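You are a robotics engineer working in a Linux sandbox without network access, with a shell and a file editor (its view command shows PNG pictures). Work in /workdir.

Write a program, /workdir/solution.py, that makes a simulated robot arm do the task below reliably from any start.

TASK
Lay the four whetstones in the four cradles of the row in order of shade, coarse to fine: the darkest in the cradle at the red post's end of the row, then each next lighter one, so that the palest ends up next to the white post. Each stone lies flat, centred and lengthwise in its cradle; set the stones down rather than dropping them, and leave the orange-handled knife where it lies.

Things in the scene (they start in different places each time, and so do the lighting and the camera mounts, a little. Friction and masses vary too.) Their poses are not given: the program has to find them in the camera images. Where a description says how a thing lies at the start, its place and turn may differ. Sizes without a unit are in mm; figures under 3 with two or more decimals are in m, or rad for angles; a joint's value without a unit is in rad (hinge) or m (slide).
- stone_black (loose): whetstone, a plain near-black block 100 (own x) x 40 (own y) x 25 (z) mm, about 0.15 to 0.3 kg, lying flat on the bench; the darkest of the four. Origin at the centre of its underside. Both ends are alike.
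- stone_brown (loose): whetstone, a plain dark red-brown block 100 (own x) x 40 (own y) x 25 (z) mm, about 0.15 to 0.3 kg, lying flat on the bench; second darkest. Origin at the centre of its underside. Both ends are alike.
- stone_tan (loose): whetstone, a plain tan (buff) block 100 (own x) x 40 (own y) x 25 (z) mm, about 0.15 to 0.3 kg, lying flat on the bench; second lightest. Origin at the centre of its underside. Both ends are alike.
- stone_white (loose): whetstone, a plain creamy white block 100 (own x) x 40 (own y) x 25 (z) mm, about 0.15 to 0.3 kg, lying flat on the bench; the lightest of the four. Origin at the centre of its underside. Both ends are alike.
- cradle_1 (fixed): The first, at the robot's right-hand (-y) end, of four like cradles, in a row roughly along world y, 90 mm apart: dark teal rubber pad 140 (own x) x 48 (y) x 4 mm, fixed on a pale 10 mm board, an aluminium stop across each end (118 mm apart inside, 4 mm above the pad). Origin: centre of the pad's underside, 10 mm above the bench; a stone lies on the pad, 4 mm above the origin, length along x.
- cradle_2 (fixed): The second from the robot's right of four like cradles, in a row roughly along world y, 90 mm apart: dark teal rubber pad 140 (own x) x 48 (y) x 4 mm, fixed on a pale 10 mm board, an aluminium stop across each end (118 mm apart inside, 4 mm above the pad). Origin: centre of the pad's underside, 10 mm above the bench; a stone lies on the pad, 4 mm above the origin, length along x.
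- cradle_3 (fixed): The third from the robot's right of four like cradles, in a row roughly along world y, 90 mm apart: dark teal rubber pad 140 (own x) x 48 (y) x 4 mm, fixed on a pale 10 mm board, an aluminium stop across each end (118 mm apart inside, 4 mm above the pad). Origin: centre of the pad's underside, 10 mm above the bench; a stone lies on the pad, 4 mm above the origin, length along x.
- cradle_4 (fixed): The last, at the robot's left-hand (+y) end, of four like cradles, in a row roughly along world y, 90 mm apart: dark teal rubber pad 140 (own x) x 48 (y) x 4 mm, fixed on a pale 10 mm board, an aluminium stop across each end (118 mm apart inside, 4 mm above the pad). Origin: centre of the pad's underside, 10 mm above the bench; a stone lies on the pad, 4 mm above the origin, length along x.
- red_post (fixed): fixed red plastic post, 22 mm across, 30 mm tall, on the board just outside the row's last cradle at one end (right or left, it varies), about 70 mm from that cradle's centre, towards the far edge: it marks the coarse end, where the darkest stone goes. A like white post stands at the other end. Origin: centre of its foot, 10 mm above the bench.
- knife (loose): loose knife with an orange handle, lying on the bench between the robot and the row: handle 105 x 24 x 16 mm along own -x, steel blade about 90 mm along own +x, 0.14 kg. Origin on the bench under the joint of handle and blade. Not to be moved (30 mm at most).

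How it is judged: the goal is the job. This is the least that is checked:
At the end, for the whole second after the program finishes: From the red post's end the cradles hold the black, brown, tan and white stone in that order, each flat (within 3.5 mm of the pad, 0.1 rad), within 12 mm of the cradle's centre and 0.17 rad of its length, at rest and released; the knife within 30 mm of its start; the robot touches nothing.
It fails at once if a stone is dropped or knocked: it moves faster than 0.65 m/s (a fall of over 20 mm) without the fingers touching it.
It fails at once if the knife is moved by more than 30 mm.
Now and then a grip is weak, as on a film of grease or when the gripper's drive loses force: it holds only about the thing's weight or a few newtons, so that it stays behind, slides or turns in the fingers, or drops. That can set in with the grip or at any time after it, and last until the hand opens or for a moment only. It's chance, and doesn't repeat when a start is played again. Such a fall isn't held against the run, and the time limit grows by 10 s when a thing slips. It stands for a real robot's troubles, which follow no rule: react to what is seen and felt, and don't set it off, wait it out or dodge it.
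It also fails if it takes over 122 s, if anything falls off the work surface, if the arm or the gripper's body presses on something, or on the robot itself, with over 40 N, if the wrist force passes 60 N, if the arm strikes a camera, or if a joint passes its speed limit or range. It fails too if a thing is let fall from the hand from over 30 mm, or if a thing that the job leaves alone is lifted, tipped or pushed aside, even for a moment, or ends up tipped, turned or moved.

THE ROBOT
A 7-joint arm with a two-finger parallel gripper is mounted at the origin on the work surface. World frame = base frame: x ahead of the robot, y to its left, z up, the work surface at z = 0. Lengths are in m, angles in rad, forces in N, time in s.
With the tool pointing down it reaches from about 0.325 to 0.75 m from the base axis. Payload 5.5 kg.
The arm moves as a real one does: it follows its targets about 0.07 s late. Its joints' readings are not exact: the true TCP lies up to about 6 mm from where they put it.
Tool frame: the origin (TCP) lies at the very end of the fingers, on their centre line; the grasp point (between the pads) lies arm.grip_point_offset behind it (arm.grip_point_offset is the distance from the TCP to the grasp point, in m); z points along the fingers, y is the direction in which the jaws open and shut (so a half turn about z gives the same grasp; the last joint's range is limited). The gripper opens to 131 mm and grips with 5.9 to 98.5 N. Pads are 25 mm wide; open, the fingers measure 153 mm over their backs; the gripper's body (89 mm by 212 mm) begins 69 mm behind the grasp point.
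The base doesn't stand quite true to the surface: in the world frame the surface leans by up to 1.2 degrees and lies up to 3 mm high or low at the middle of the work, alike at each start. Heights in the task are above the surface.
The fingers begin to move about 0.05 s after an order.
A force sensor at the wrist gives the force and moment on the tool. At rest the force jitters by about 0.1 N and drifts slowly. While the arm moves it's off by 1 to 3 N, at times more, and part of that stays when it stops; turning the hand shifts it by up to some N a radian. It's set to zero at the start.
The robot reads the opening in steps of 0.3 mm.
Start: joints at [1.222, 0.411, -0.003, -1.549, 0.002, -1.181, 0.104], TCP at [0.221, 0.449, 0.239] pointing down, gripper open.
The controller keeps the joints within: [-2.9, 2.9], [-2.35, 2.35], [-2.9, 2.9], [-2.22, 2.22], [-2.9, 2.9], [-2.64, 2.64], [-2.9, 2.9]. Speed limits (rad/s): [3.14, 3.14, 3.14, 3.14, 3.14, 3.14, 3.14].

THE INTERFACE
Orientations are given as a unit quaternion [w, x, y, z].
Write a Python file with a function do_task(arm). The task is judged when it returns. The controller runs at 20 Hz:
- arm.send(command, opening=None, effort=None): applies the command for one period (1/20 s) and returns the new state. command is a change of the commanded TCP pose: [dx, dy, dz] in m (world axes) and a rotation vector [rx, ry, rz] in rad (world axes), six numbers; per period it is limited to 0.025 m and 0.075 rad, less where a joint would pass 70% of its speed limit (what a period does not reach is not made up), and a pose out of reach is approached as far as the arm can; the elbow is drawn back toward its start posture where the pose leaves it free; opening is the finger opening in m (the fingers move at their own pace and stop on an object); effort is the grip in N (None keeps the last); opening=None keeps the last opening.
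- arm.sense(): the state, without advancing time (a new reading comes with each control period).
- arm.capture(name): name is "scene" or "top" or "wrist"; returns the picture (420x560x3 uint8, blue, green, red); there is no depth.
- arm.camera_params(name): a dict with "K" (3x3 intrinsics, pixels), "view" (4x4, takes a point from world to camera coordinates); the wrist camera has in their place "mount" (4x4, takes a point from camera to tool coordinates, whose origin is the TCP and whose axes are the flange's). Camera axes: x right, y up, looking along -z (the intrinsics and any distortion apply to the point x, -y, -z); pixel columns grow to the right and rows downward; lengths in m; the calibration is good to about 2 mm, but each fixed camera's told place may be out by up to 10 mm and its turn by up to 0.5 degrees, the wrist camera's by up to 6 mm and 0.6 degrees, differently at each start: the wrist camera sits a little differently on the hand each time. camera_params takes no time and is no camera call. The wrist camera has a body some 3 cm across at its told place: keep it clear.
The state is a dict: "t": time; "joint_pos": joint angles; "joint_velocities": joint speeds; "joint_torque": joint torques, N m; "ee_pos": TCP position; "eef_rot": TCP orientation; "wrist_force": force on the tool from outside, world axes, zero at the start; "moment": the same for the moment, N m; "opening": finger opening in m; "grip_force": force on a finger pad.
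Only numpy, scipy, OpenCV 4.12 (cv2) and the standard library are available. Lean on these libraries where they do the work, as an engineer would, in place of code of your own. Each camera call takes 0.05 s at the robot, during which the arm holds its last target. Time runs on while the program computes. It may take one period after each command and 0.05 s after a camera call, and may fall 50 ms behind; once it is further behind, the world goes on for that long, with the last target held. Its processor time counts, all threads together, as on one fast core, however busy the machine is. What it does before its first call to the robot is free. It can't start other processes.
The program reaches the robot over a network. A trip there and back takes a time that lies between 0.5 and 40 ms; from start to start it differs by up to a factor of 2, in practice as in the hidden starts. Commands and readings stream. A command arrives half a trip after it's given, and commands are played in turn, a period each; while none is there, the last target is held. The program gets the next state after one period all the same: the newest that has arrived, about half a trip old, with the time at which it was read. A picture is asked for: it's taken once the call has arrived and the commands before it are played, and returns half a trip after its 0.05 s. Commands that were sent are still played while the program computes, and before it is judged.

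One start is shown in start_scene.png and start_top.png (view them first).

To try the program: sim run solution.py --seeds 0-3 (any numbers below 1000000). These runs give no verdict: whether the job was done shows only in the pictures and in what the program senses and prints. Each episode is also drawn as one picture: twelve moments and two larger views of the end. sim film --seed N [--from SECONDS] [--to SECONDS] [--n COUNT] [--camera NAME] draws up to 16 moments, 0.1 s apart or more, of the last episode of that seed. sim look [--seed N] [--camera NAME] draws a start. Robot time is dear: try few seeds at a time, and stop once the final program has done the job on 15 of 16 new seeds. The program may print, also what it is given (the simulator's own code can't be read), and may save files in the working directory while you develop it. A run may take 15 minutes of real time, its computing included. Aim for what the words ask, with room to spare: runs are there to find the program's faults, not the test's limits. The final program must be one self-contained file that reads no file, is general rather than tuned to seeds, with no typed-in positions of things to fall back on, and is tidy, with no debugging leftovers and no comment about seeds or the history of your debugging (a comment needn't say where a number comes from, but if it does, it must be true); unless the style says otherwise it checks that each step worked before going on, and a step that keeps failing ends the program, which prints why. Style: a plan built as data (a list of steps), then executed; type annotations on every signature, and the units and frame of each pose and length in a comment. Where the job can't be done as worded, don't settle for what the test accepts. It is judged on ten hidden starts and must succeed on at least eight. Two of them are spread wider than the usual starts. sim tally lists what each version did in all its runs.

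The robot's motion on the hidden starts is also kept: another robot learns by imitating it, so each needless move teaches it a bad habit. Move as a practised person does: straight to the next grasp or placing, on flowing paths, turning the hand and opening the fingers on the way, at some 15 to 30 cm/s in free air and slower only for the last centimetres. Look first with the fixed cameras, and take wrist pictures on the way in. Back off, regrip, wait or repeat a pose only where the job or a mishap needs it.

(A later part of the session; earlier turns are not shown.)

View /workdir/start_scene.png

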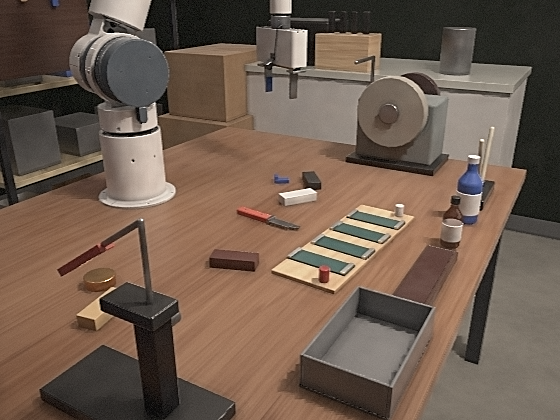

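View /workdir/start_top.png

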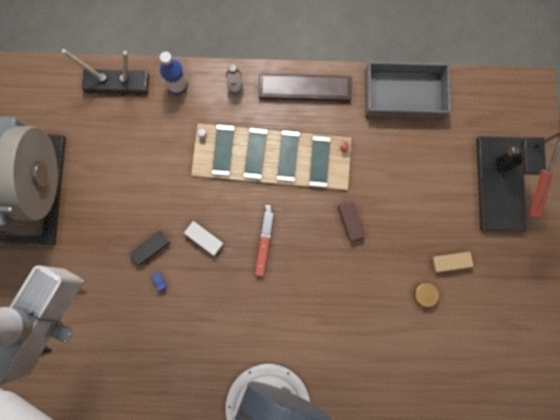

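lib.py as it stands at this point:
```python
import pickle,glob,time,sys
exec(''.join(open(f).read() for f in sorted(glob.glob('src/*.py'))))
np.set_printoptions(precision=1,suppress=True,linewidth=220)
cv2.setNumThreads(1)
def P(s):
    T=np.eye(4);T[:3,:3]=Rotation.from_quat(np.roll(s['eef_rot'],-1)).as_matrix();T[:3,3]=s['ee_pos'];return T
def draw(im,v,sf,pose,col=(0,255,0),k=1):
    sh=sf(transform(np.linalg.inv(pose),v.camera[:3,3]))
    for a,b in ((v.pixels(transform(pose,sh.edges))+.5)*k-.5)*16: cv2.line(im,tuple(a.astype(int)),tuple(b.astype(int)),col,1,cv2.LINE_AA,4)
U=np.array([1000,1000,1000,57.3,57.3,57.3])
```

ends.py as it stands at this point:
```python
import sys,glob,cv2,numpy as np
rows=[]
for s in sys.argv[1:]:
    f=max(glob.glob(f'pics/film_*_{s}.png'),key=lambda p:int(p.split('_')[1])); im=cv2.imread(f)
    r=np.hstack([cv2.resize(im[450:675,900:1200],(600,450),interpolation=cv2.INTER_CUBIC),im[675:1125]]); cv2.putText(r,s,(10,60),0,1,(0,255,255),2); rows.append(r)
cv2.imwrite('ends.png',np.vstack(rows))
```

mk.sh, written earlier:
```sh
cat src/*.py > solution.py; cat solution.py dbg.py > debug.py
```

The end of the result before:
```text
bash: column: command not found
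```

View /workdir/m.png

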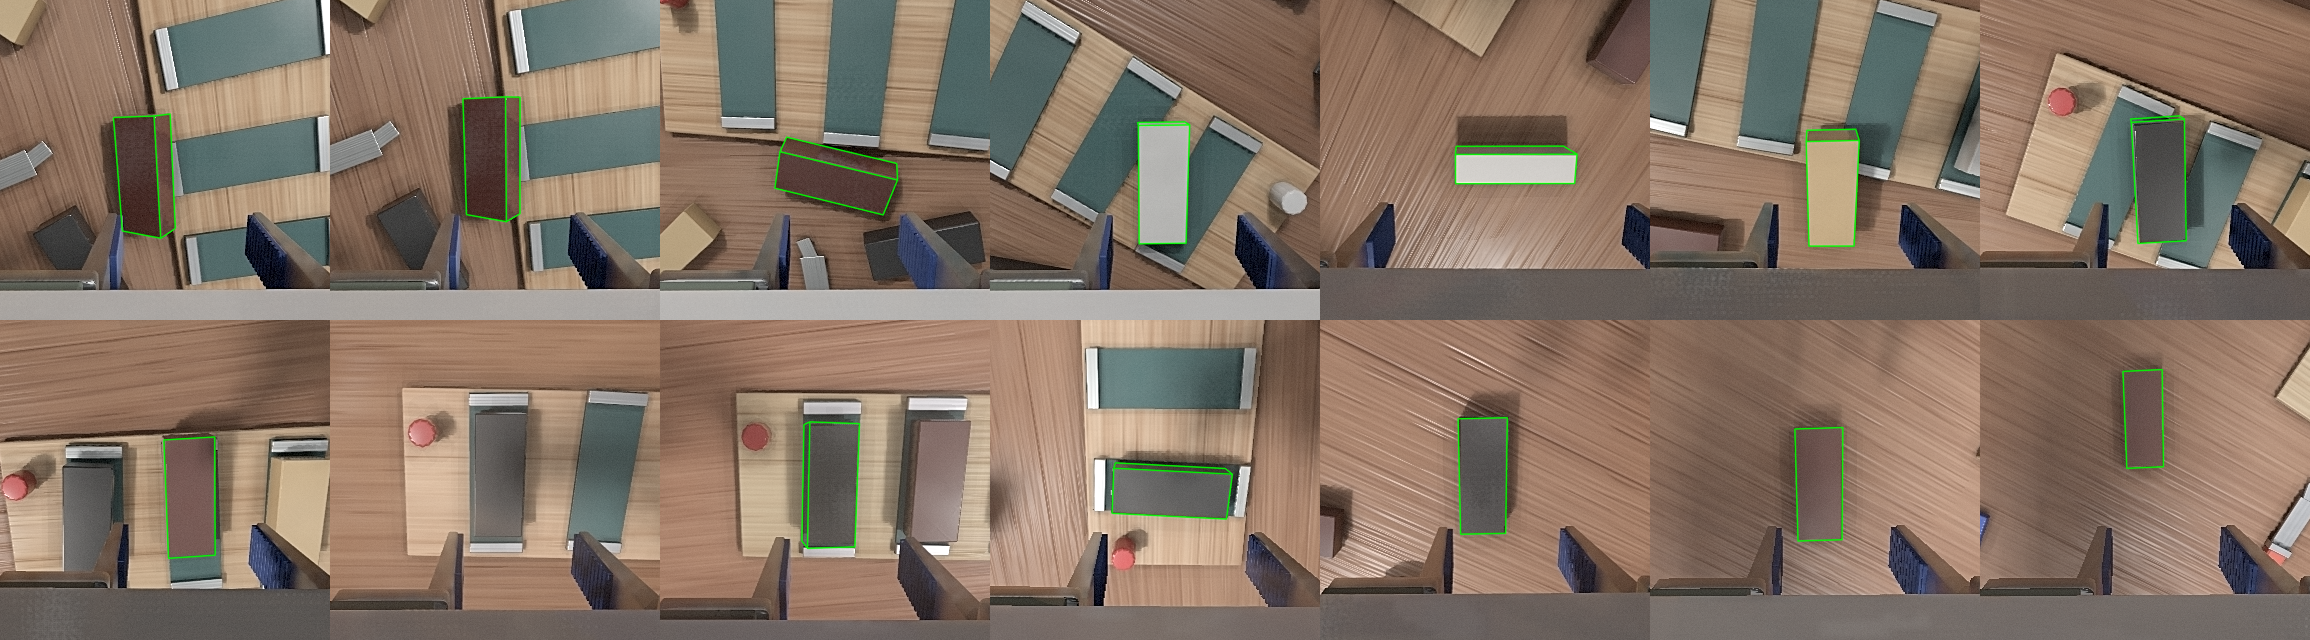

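```bash
cd /workdir; paste a.txt b.txt; python3 - <<'E'
from lib import *
L=pickle.load(open('d/r_3946368.pkl','rb')); f=[f for f in L['fits'] if f['pic']==11][0]; v=make_view(L['pics'][11][1],f['K'],f['cam']); v.clear=f['clear'].astype(np.float32)
c=[g for g in L['fits'] if g['kind']=='cradle_shape' and g['pic']<11][-1]; print(f['guess'][:3,3]*1000,c['pose'][:3,3]*1000)
for sup in(.75,.6):
  for last in (f['guess'],displaced(f['guess'],np.r_[.015,.015,.05,0,0,0]),c['pose']@make_pose((0,0,.0125))):
    q=find_fallen(v,'black',last,.1,[],sup); print(sup,None if q is None else q[:3,3]*1000)
E
```

```text
4231128 8 [564.5 -22.1  18.7] [ -3.4 -33.9] 0.0375 0.69	4231128 8 [564.5 -22.1  18.7] [ -3.4 -33.9] 0.0375 0.65
4231128 10 [564.5 -21.5  19. ] [ -4.  -33.9] 0.0398 0.66	4231128 10 [564.5 -21.5  19. ] [ -4.  -33.9] 0.0398 0.63
4231128 12 [556.1 -10.4  15.5] [ -1.4 -17.6] 0.0167 0.71	4231128 12 [556.1 -10.4  15.5] [ -1.4 -17.6] 0.0167 0.67
4231128 3 [ 642.4 -168.6   27.3] [-0.6  0. ] 0.0025 0.62	4231128 3 [ 642.4 -168.6   27.3] [-0.6  0. ] 0.0025 0.62
4194894 3 [511.  247.6  15.6] [-0.  89.7] 0.0021 0.6	4194894 3 [511.  247.6  15.6] [-0.  89.7] 0.0021 0.6
4194894 8 [550.3 -47.   25.6] [13.5 -5.6] 0.0028 0.66	4194894 8 [550.3 -47.   25.6] [13.5 -5.6] 0.0028 0.7
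4194894 13 [655.6  63.7  32.5] [ 1.2 -2.5] 0.0094 0.64	4194894 13 [655.6  63.7  32.5] [ 1.2 -2.5] 0.0094 0.66
4194894 18 [666.9  15.9  24.6] [ 0.4 -0.1] 0.0084 0.62	4194894 18 [666.9  15.9  24.6] [ 0.4 -0.1] 0.0084 0.64
3946368 11 None	3946368 11 None
3946483 15 [658.7 107.1  29.8] [-7.8 10.2] 0.0138 0.58	3946483 15 [658.7 107.1  29.8] [-7.8 10.2] 0.0138 0.57
4103596 13 [597.1 211.4  17.7] [-0.  -1.1] 0.0084 0.6	4103596 13 [597.1 211.4  17.7] [-0.  -1.1] 0.0084 0.6
3851267 6 [ 489.6 -358.9   14.5] [-0.2 -0. ] 0.0127 0.6	3851267 6 [ 489.6 -358.9   14.5] [-0.2 -0. ] 0.0127 0.61
493176361 9 None	493176361 9 [499.3 249.9   7.9] [0. 0.] 0.008 0.64
493176361 10 [498.9 250.4   8.9] [-0.  0.] 0.013 0.58	493176361 10 [498.9 250.4   8.9] [-0.  0.] 0.013 0.6
[608.7 197.5  51.5] [599.1 191.8  13.7]
0.75 None
0.75 None
0.75 [604.  192.6  19.7]
0.6 [609.4 197.   46.6]
0.6 [609.4 197.   46.8]
0.6 [604.  192.6  19.7]
```

```bash
cd /workdir; sh mk.sh; md5sum solution.py; awk 'length>135' solution.py; sim run solution.py --seeds 212-215 | grep -v drawn; python3 ends.py 212 213 214 215
```

View /workdir/ends.png

```text
58be65d8b37e912a42b8e39859580792  solution.py
seed 212: ran (24.87 s, 0.24 s of it while the program computed)
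  peaks (forces smoothed over 0.04 s; joint_speed as a share of its limit): {'wrist_N': 26.36, 'joint_speed': 0.31}
  printed:
    All four stones were seen to lie in their cradles.
seed 213: ran (25.62 s, 0.27 s of it while the program computed)
  peaks (forces smoothed over 0.04 s; joint_speed as a share of its limit): {'wrist_N': 19.63, 'joint_speed': 0.33}
  printed:
    All four stones were seen to lie in their cradles.
seed 214: ran (24.01 s, 0.25 s of it while the program computed)
  peaks (forces smoothed over 0.04 s; joint_speed as a share of its limit): {'wrist_N': 22.5, 'joint_speed': 0.44}
  printed:
    All four stones were seen to lie in their cradles.
seed 215: ran (25.9 s, 0.27 s of it while the program computed)
  peaks (forces smoothed over 0.04 s; joint_speed as a share of its limit): {'wrist_N': 20.57, 'joint_speed': 0.31}
  printed:
    All four stones were seen to lie in their cradles.
4 run
```

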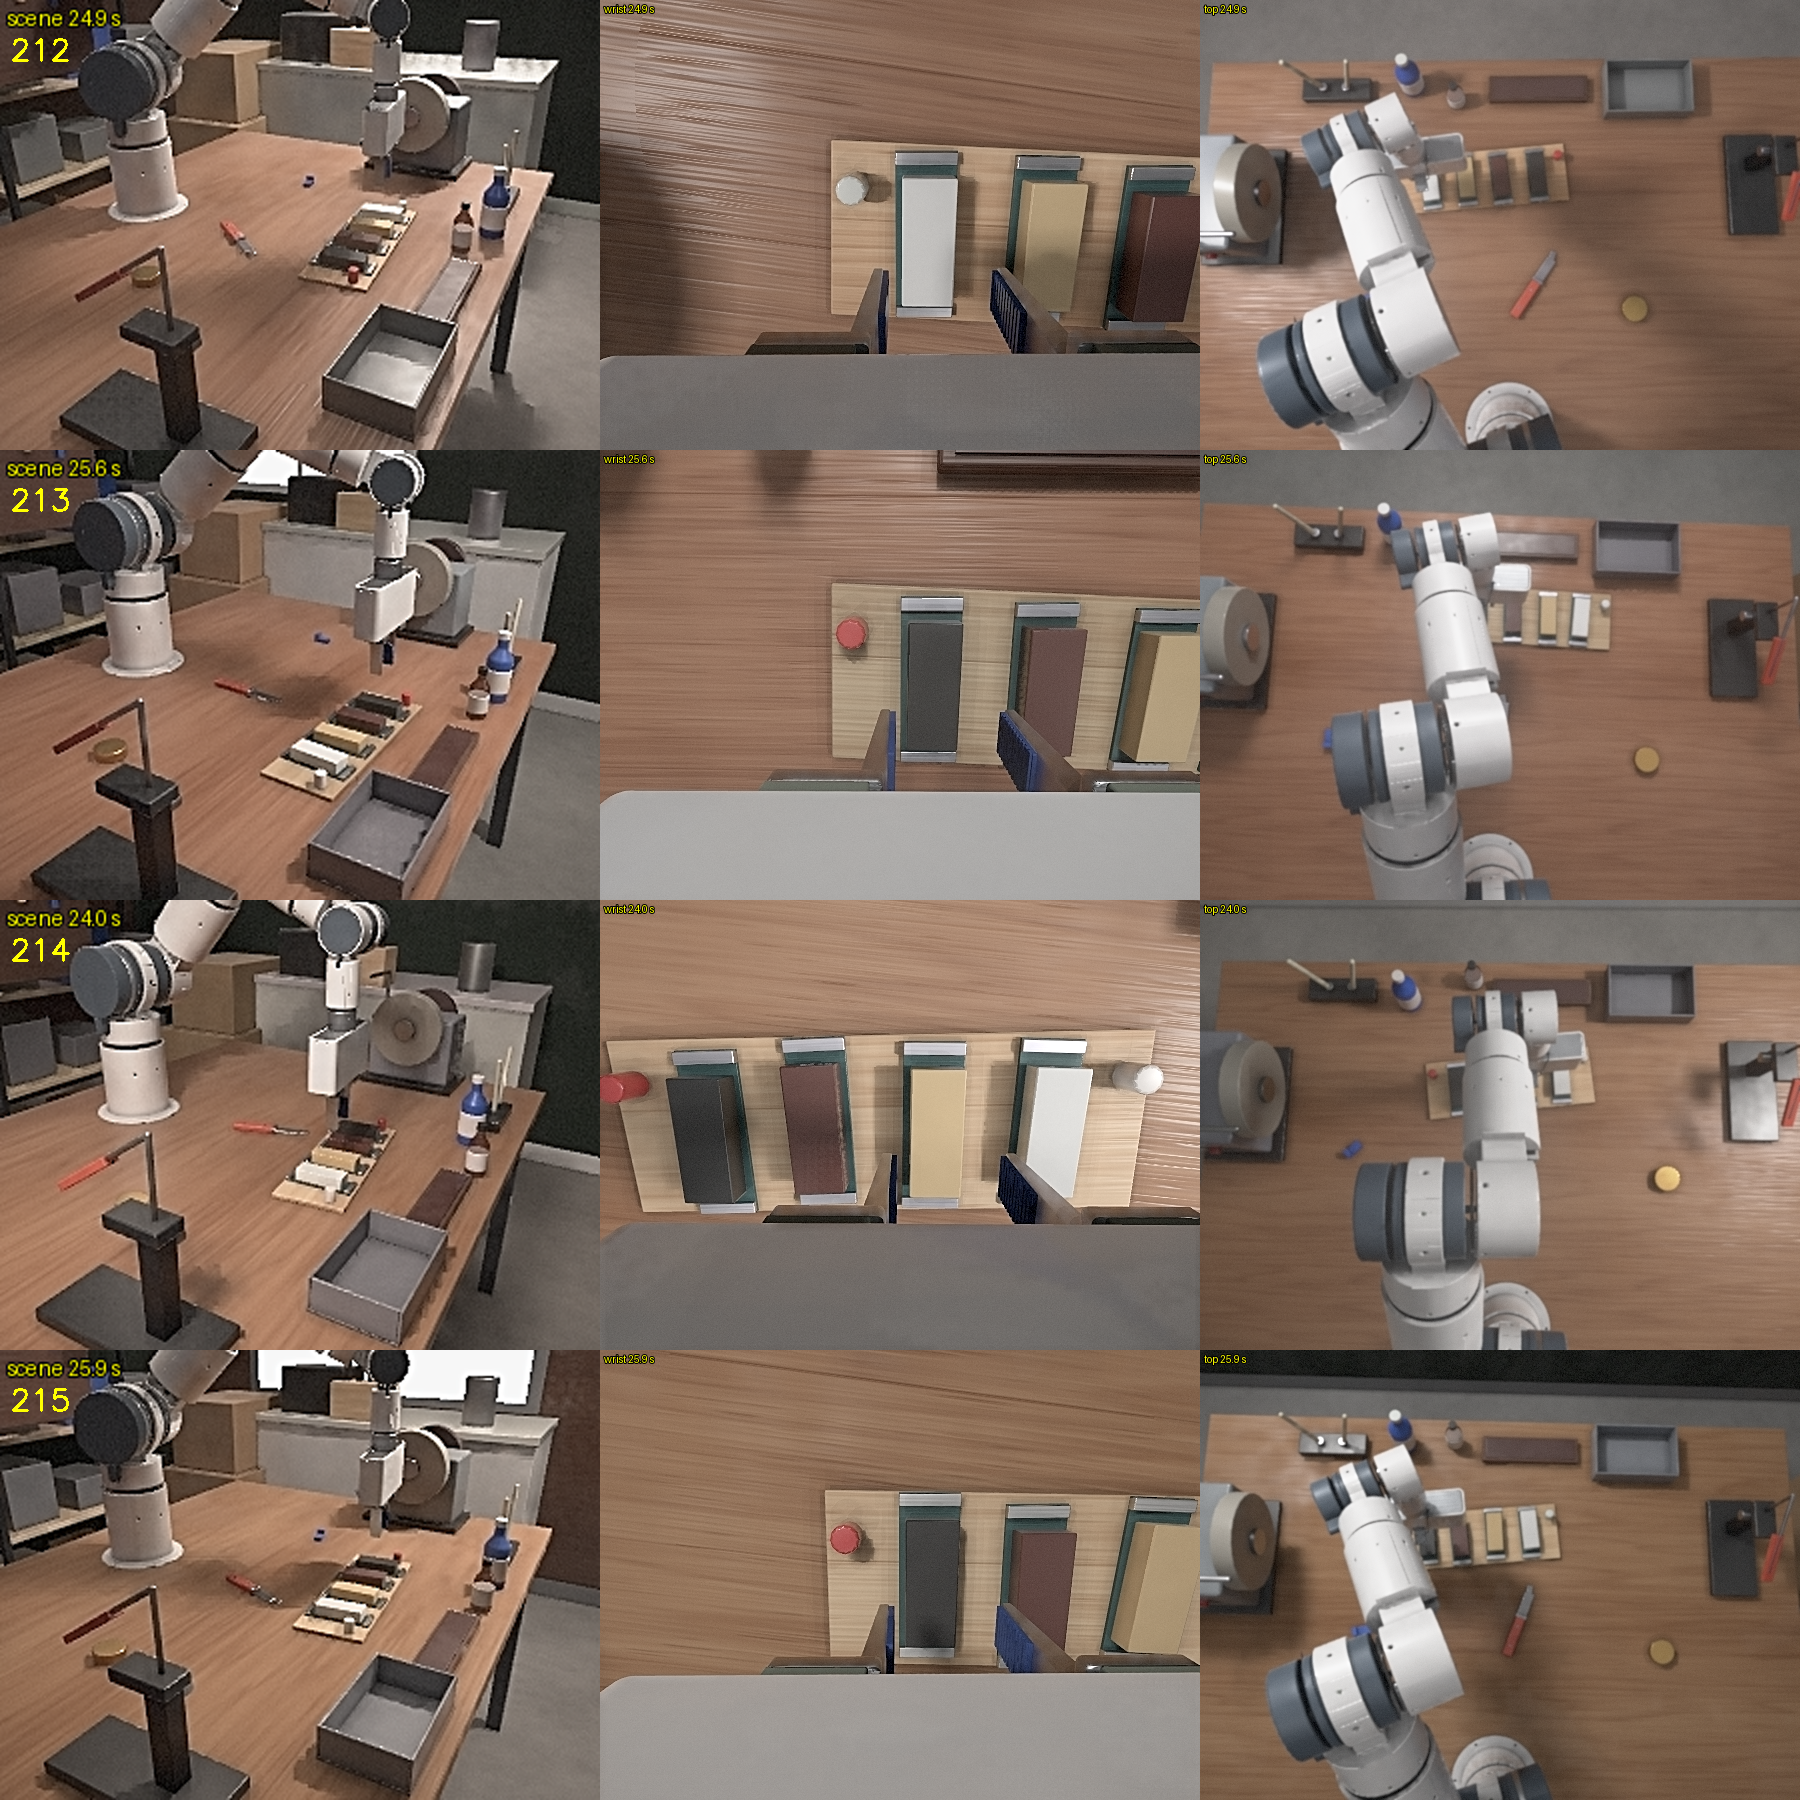

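```bash
cd /workdir; sim run solution.py --seeds 216-219 | grep -v drawn; python3 ends.py 216 217 218 219
```

View /workdir/ends.png

```text
seed 216: ran (25.57 s, 0.26 s of it while the program computed)
  peaks (forces smoothed over 0.04 s; joint_speed as a share of its limit): {'wrist_N': 24.08, 'joint_speed': 0.42}
  printed:
    All four stones were seen to lie in their cradles.
seed 217: ran (24.27 s, 0.28 s of it while the program computed)
  peaks (forces smoothed over 0.04 s; joint_speed as a share of its limit): {'wrist_N': 20.86, 'joint_speed': 0.43}
  printed:
    All four stones were seen to lie in their cradles.
seed 218: ran (24.86 s, 0.27 s of it while the program computed)
  peaks (forces smoothed over 0.04 s; joint_speed as a share of its limit): {'wrist_N': 21.13, 'joint_speed': 0.48}
  printed:
    All four stones were seen to lie in their cradles.
seed 219: ran (25.75 s, 0.27 s of it while the program computed)
  peaks (forces smoothed over 0.04 s; joint_speed as a share of its limit): {'wrist_N': 23.19, 'joint_speed': 0.48}
  printed:
    All four stones were seen to lie in their cradles.
4 run
```

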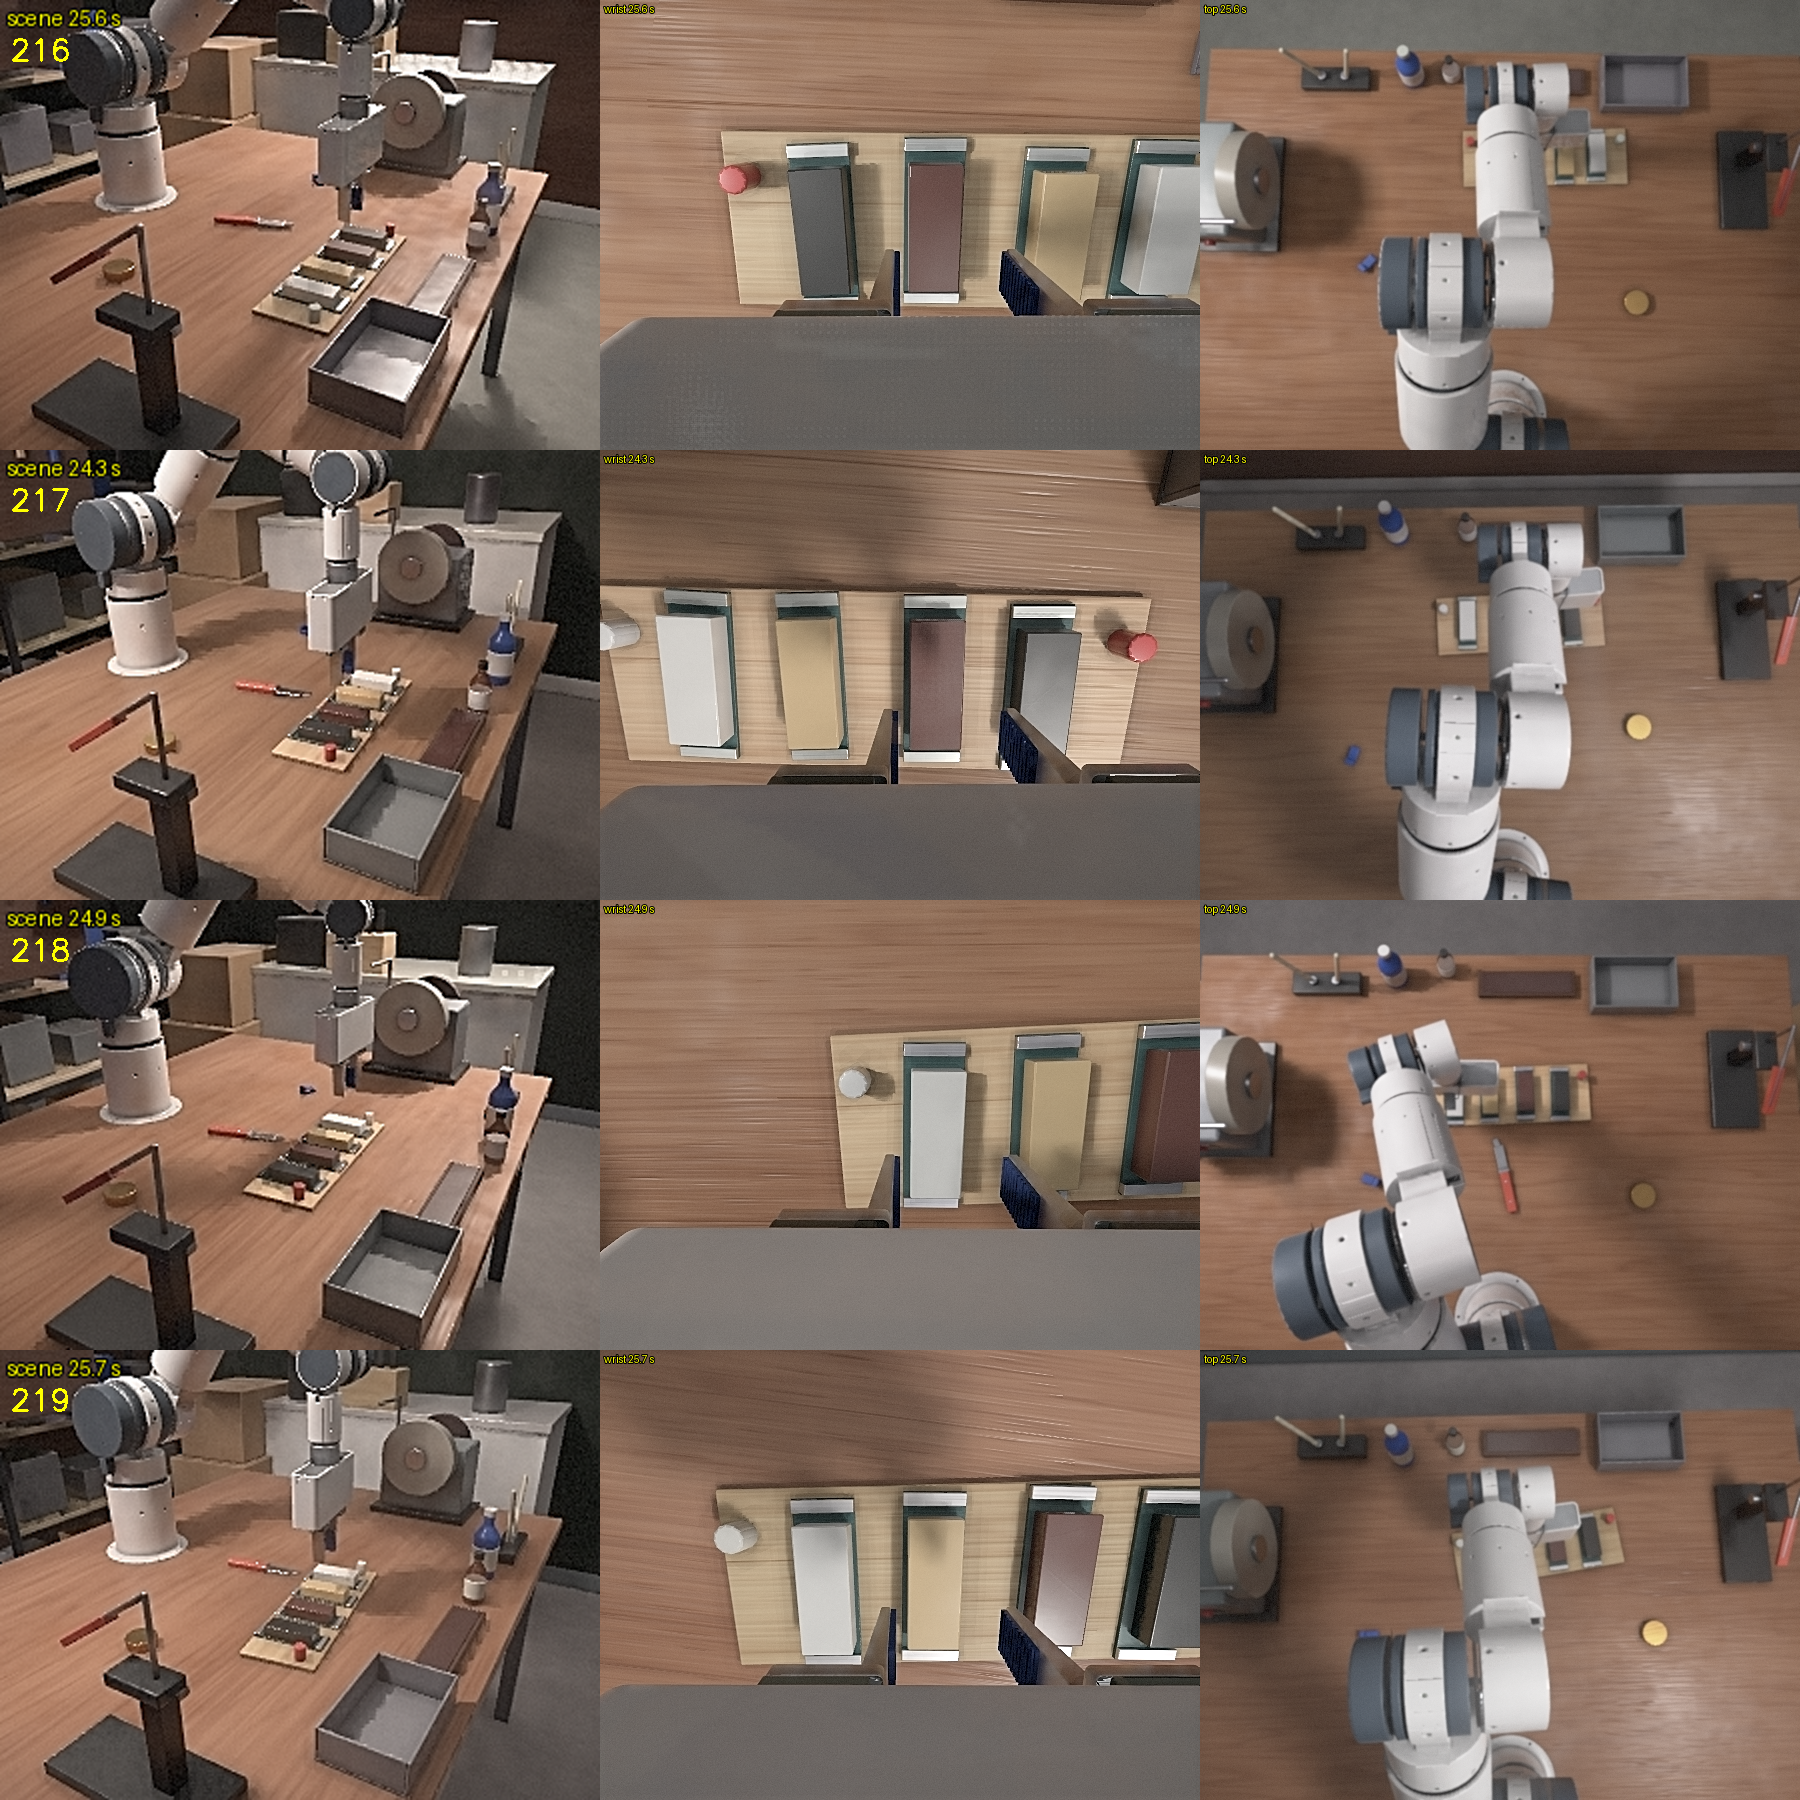

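```bash
cd /workdir; sim run solution.py --seeds 220-223 | grep -v drawn; python3 ends.py 220 221 222 223
```

View /workdir/ends.png

```text
seed 220: ran (24.81 s, 0.28 s of it while the program computed)
  peaks (forces smoothed over 0.04 s; joint_speed as a share of its limit): {'wrist_N': 23.93, 'joint_speed': 0.31}
  printed:
    All four stones were seen to lie in their cradles.
seed 221: ran (26.82 s, 0.96 s of it while the program computed)
  peaks (forces smoothed over 0.04 s; joint_speed as a share of its limit): {'wrist_N': 14.61, 'joint_speed': 0.4}
  printed:
    6.9 s: the tan stone does not lie right in its cradle
    All four stones were seen to lie in their cradles.
seed 222: ran (24.14 s, 0.31 s of it while the program computed)
  peaks (forces smoothed over 0.04 s; joint_speed as a share of its limit): {'wrist_N': 19.12, 'joint_speed': 0.33}
  printed:
    All four stones were seen to lie in their cradles.
seed 223: ran (26.25 s, 0.31 s of it while the program computed)
  peaks (forces smoothed over 0.04 s; joint_speed as a share of its limit): {'wrist_N': 23.32, 'joint_speed': 0.31}
  printed:
    All four stones were seen to lie in their cradles.
4 run
```

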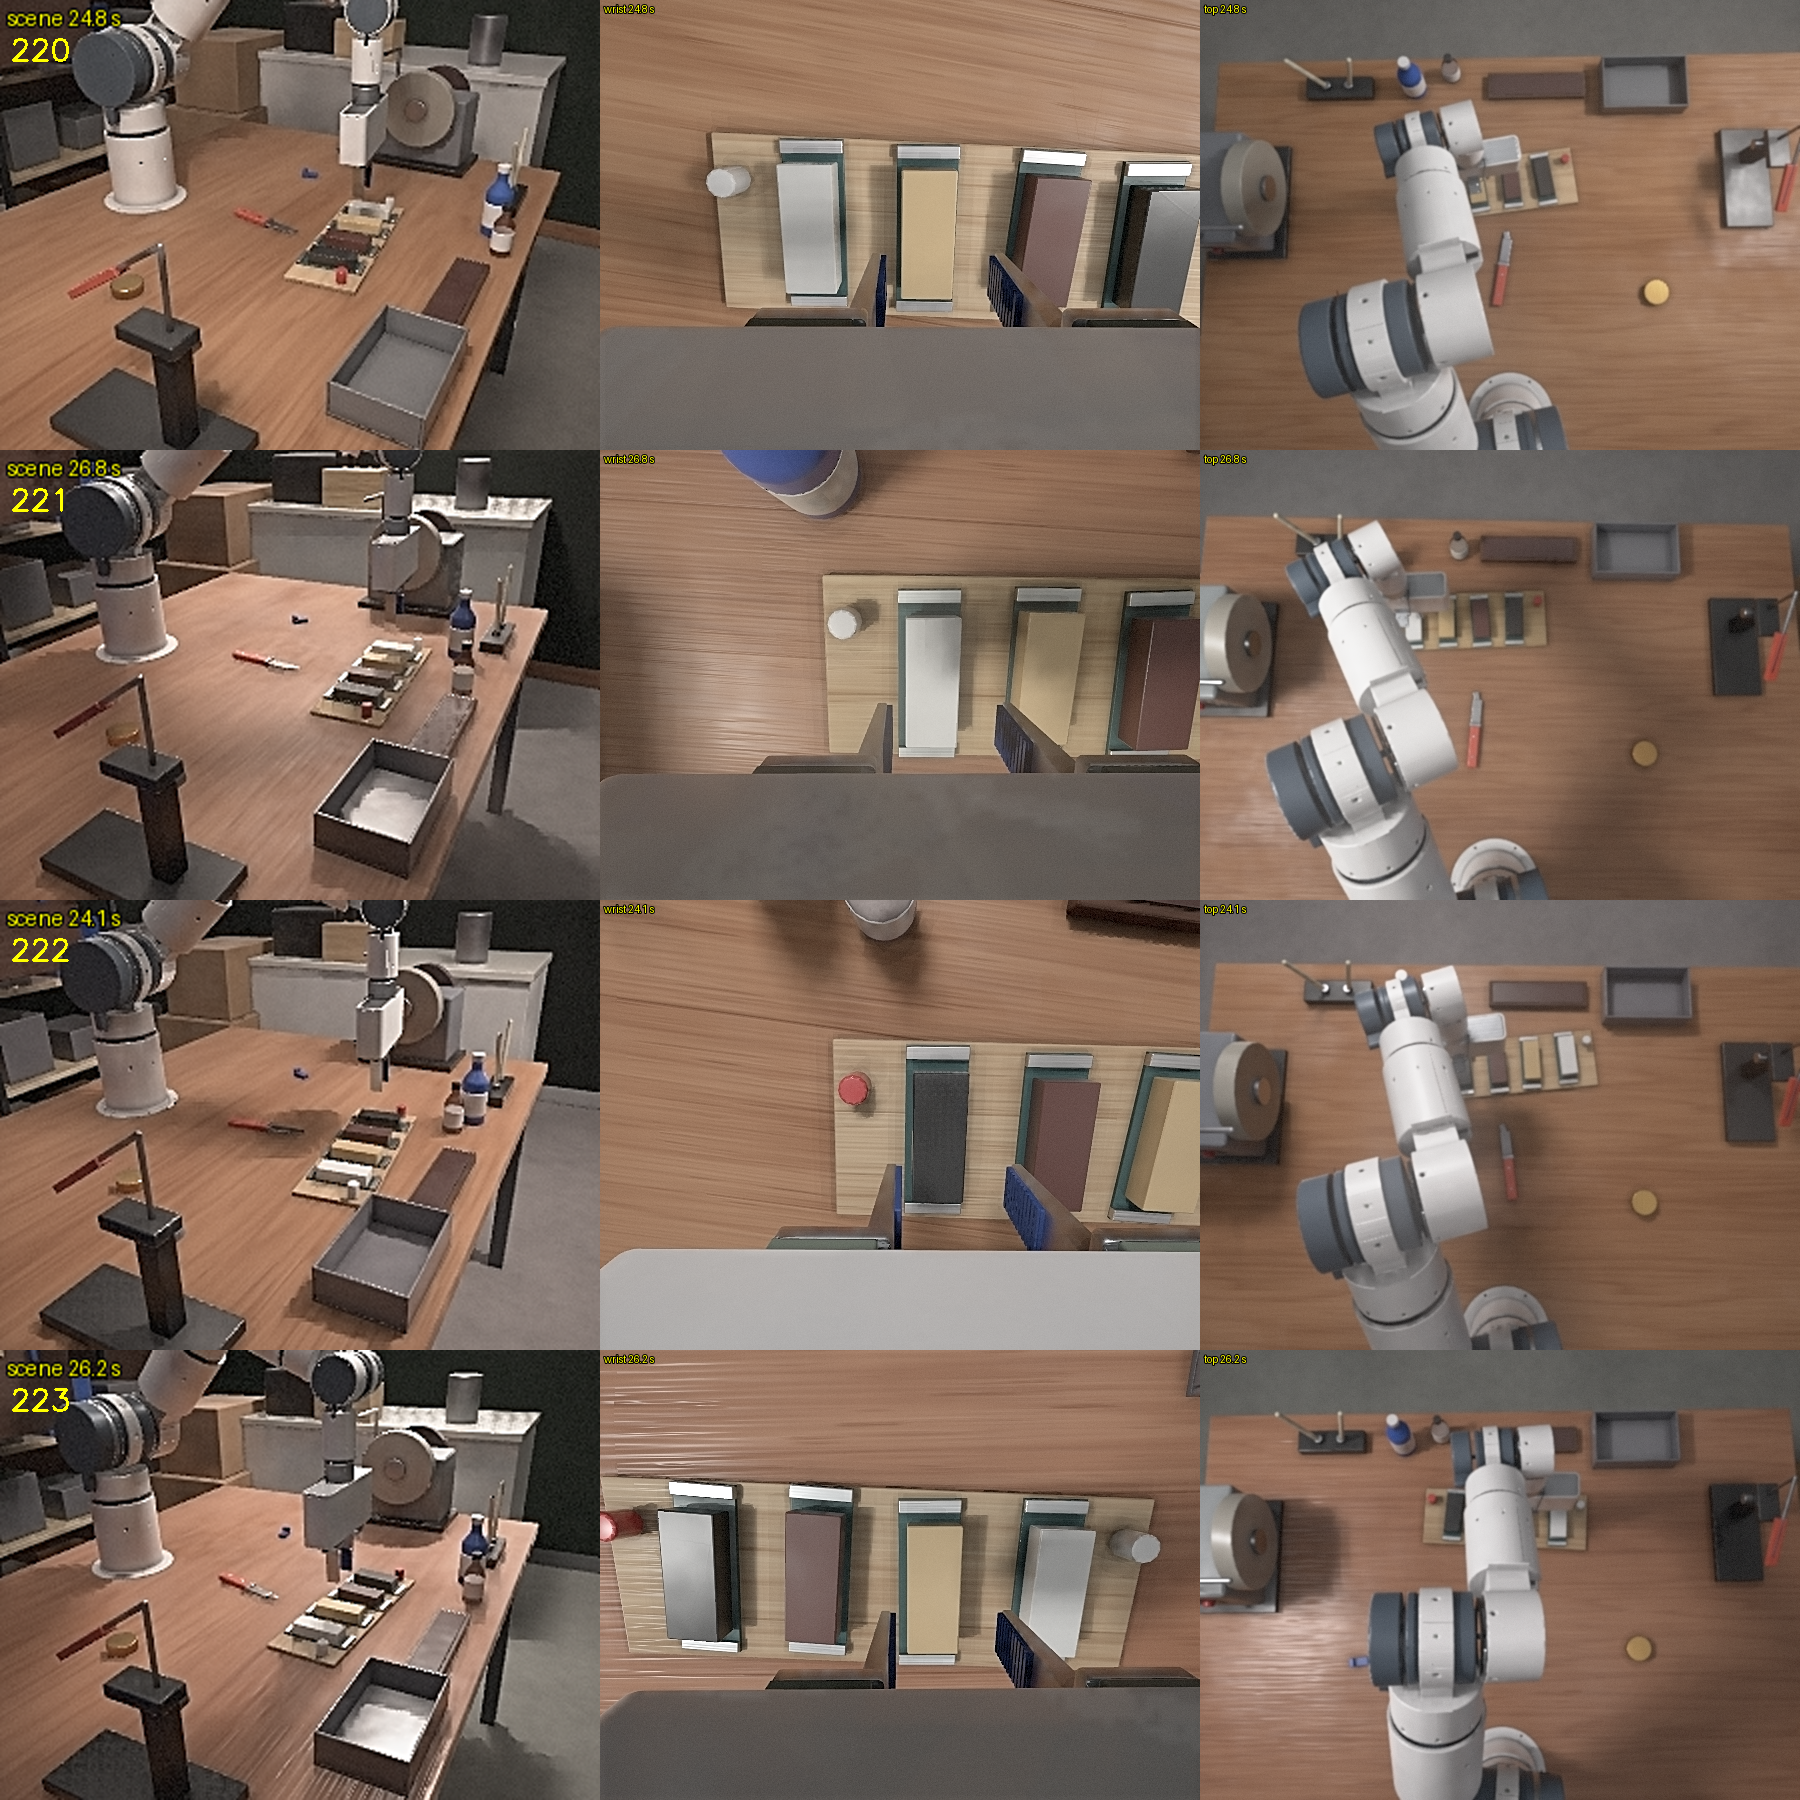

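```bash
cd /workdir; sim run solution.py --seeds 224-227 | grep -v drawn; python3 ends.py 224 225 226 227; sim tally | tail -8; md5sum solution.py
```

View /workdir/ends.png

```text
seed 224: ran (25.04 s, 0.27 s of it while the program computed)
  peaks (forces smoothed over 0.04 s; joint_speed as a share of its limit): {'wrist_N': 16.85, 'joint_speed': 0.49}
  printed:
    All four stones were seen to lie in their cradles.
seed 225: ran (25.44 s, 0.26 s of it while the program computed)
  peaks (forces smoothed over 0.04 s; joint_speed as a share of its limit): {'wrist_N': 16.26, 'joint_speed': 0.33}
  printed:
    All four stones were seen to lie in their cradles.
seed 226: ran (24.6 s, 0.26 s of it while the program computed)
  peaks (forces smoothed over 0.04 s; joint_speed as a share of its limit): {'wrist_N': 25.64, 'joint_speed': 0.37}
  printed:
    All four stones were seen to lie in their cradles.
seed 227: ran (25.68 s, 0.27 s of it while the program computed)
  peaks (forces smoothed over 0.04 s; joint_speed as a share of its limit): {'wrist_N': 26.57, 'joint_speed': 0.49}
  printed:
    All four stones were seen to lie in their cradles.
4 run
version 10, odd2.py: 1 runs, on seeds 7; peak wrist force 63 N, highest fall 0 mm, largest shift of a thing to be left alone 0 mm
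version 11, odd2.py: 1 runs, on seeds 7; peak wrist force 26 N, highest fall 2 mm, largest shift of a thing to be left alone 0 mm
version 12, odd2.py: 1 runs, on seeds 7; peak wrist force 43 N, highest fall 2 mm, largest shift of a thing to be left alone 0 mm
version 13, solution.py: 12 runs, on seeds 200-211; peak wrist force 41 N, highest fall 0 mm, largest shift of a thing to be left alone 0 mm
version 14, debug.py: 1 runs, on seeds 208; peak wrist force 40 N, highest fall 0 mm, largest shift of a thing to be left alone 0 mm
version 15, debug.py: 2 runs, on seeds 206,208; peak wrist force 25 N, highest fall 0 mm, largest shift of a thing to be left alone 0 mm
version 16, debug.py: 1 runs, on seeds 206; peak wrist force 16 N, highest fall 6 mm, largest shift of a thing to be left alone 0 mm
version 17, solution.py as it stands: 16 runs, on seeds 212-227; peak wrist force 27 N, highest fall 0 mm, largest shift of a thing to be left alone 0 mm
58be65d8b37e912a42b8e39859580792  solution.py
```

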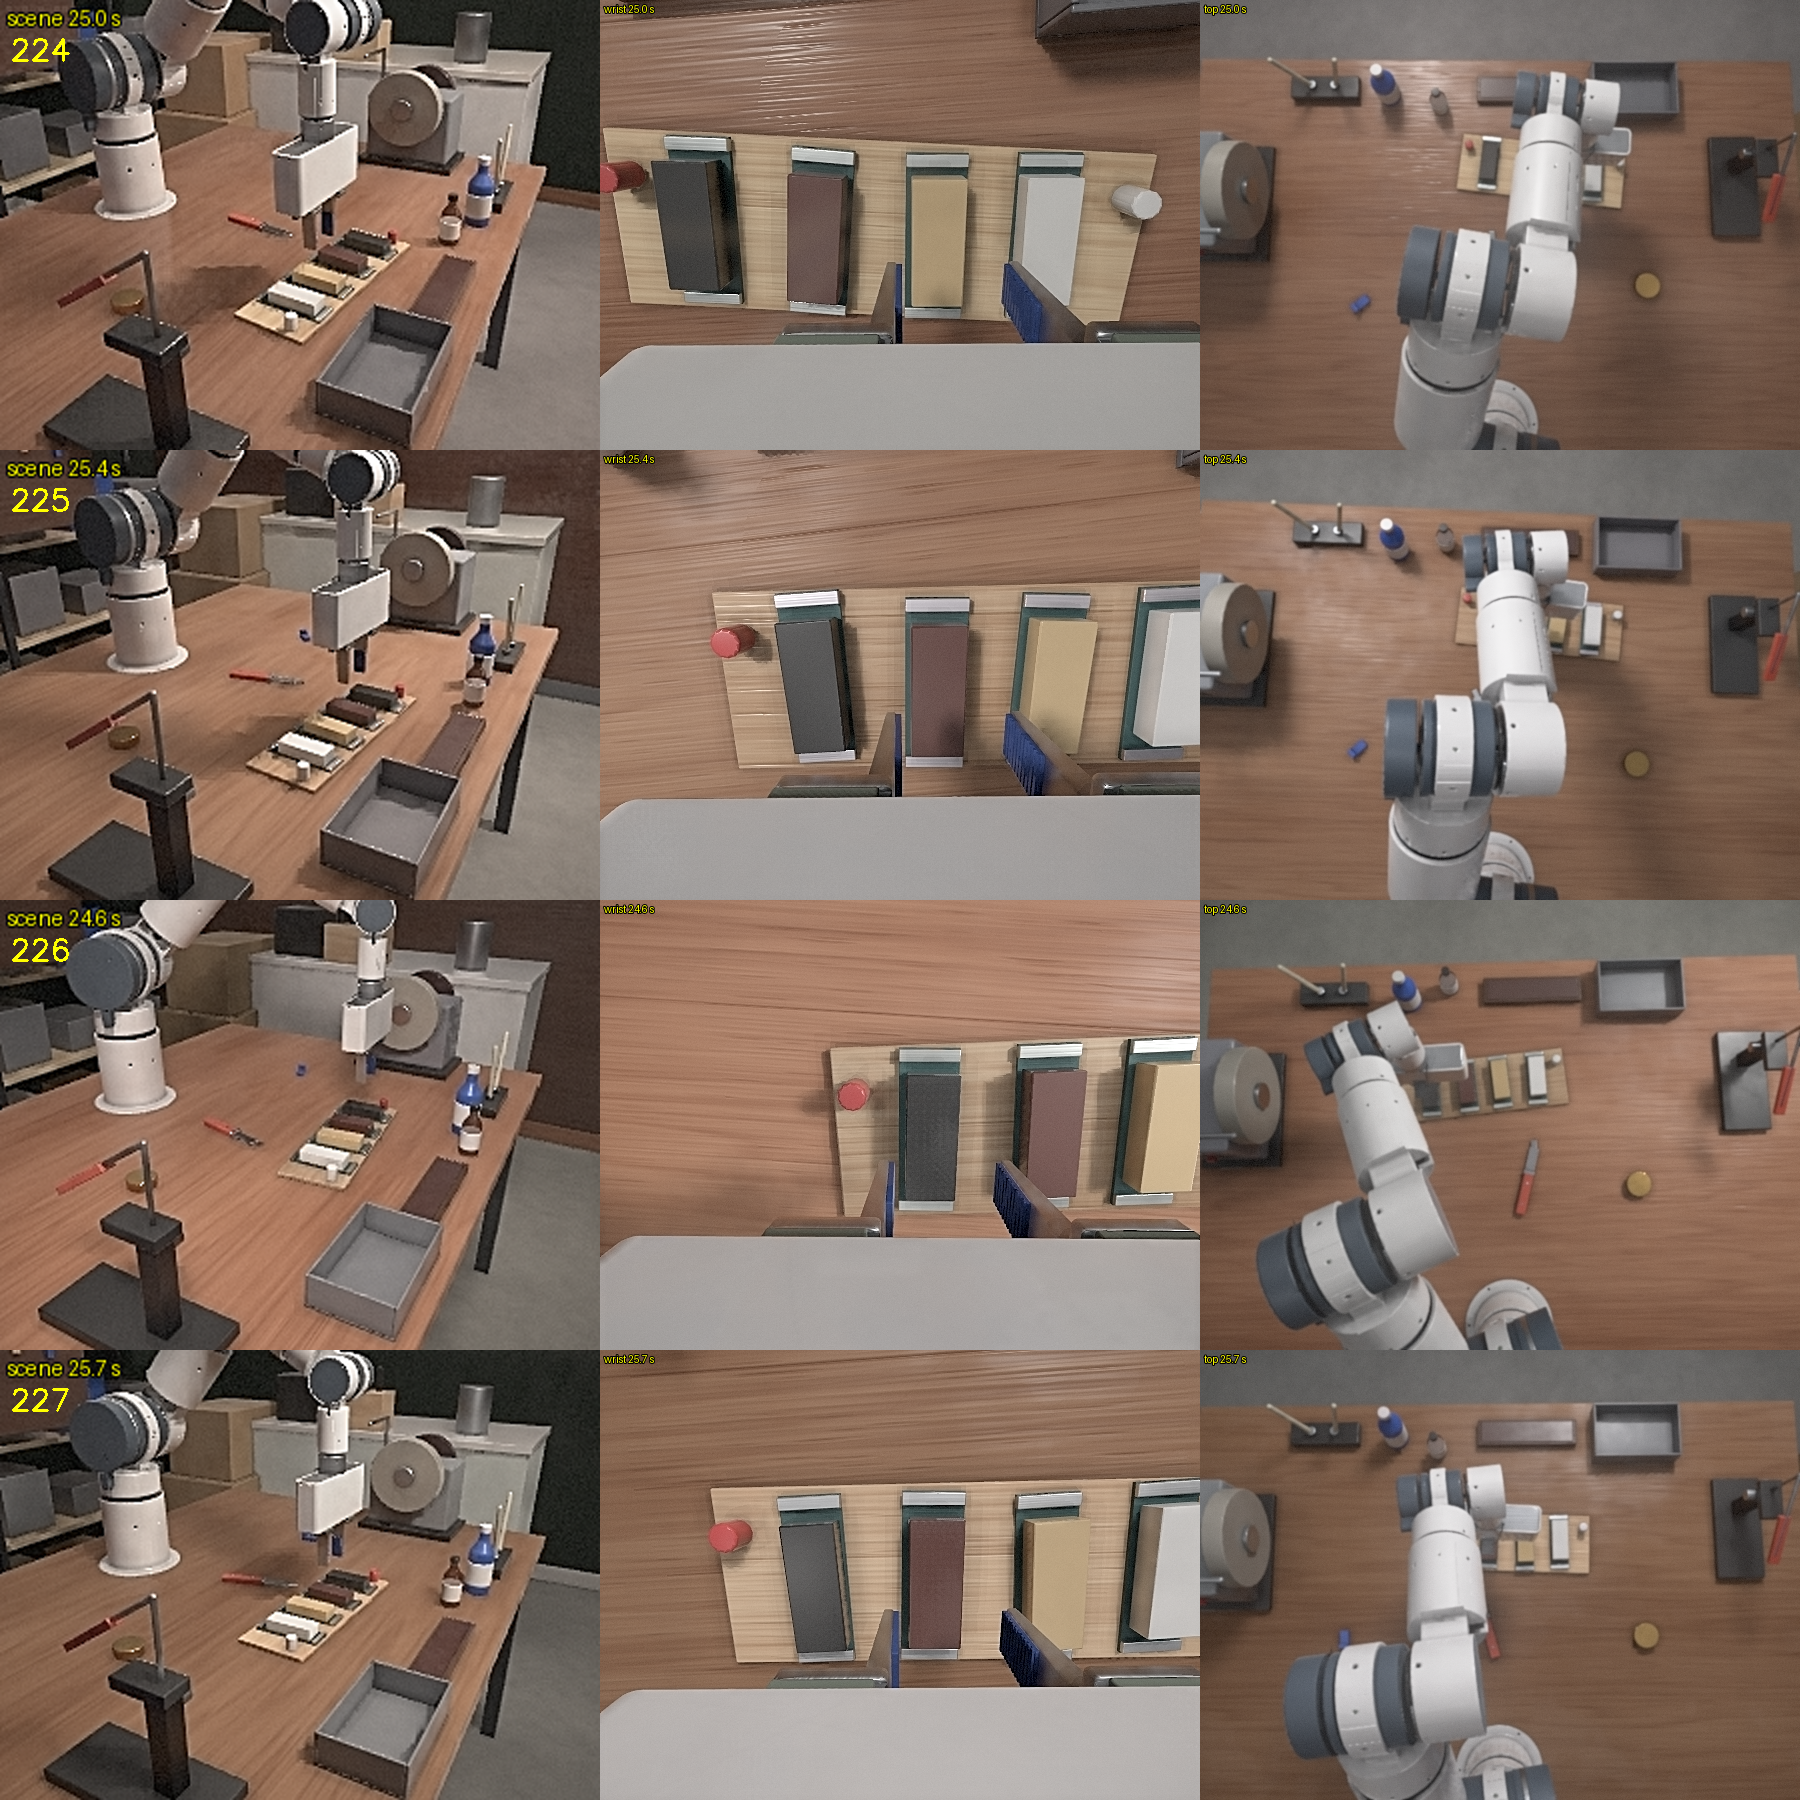

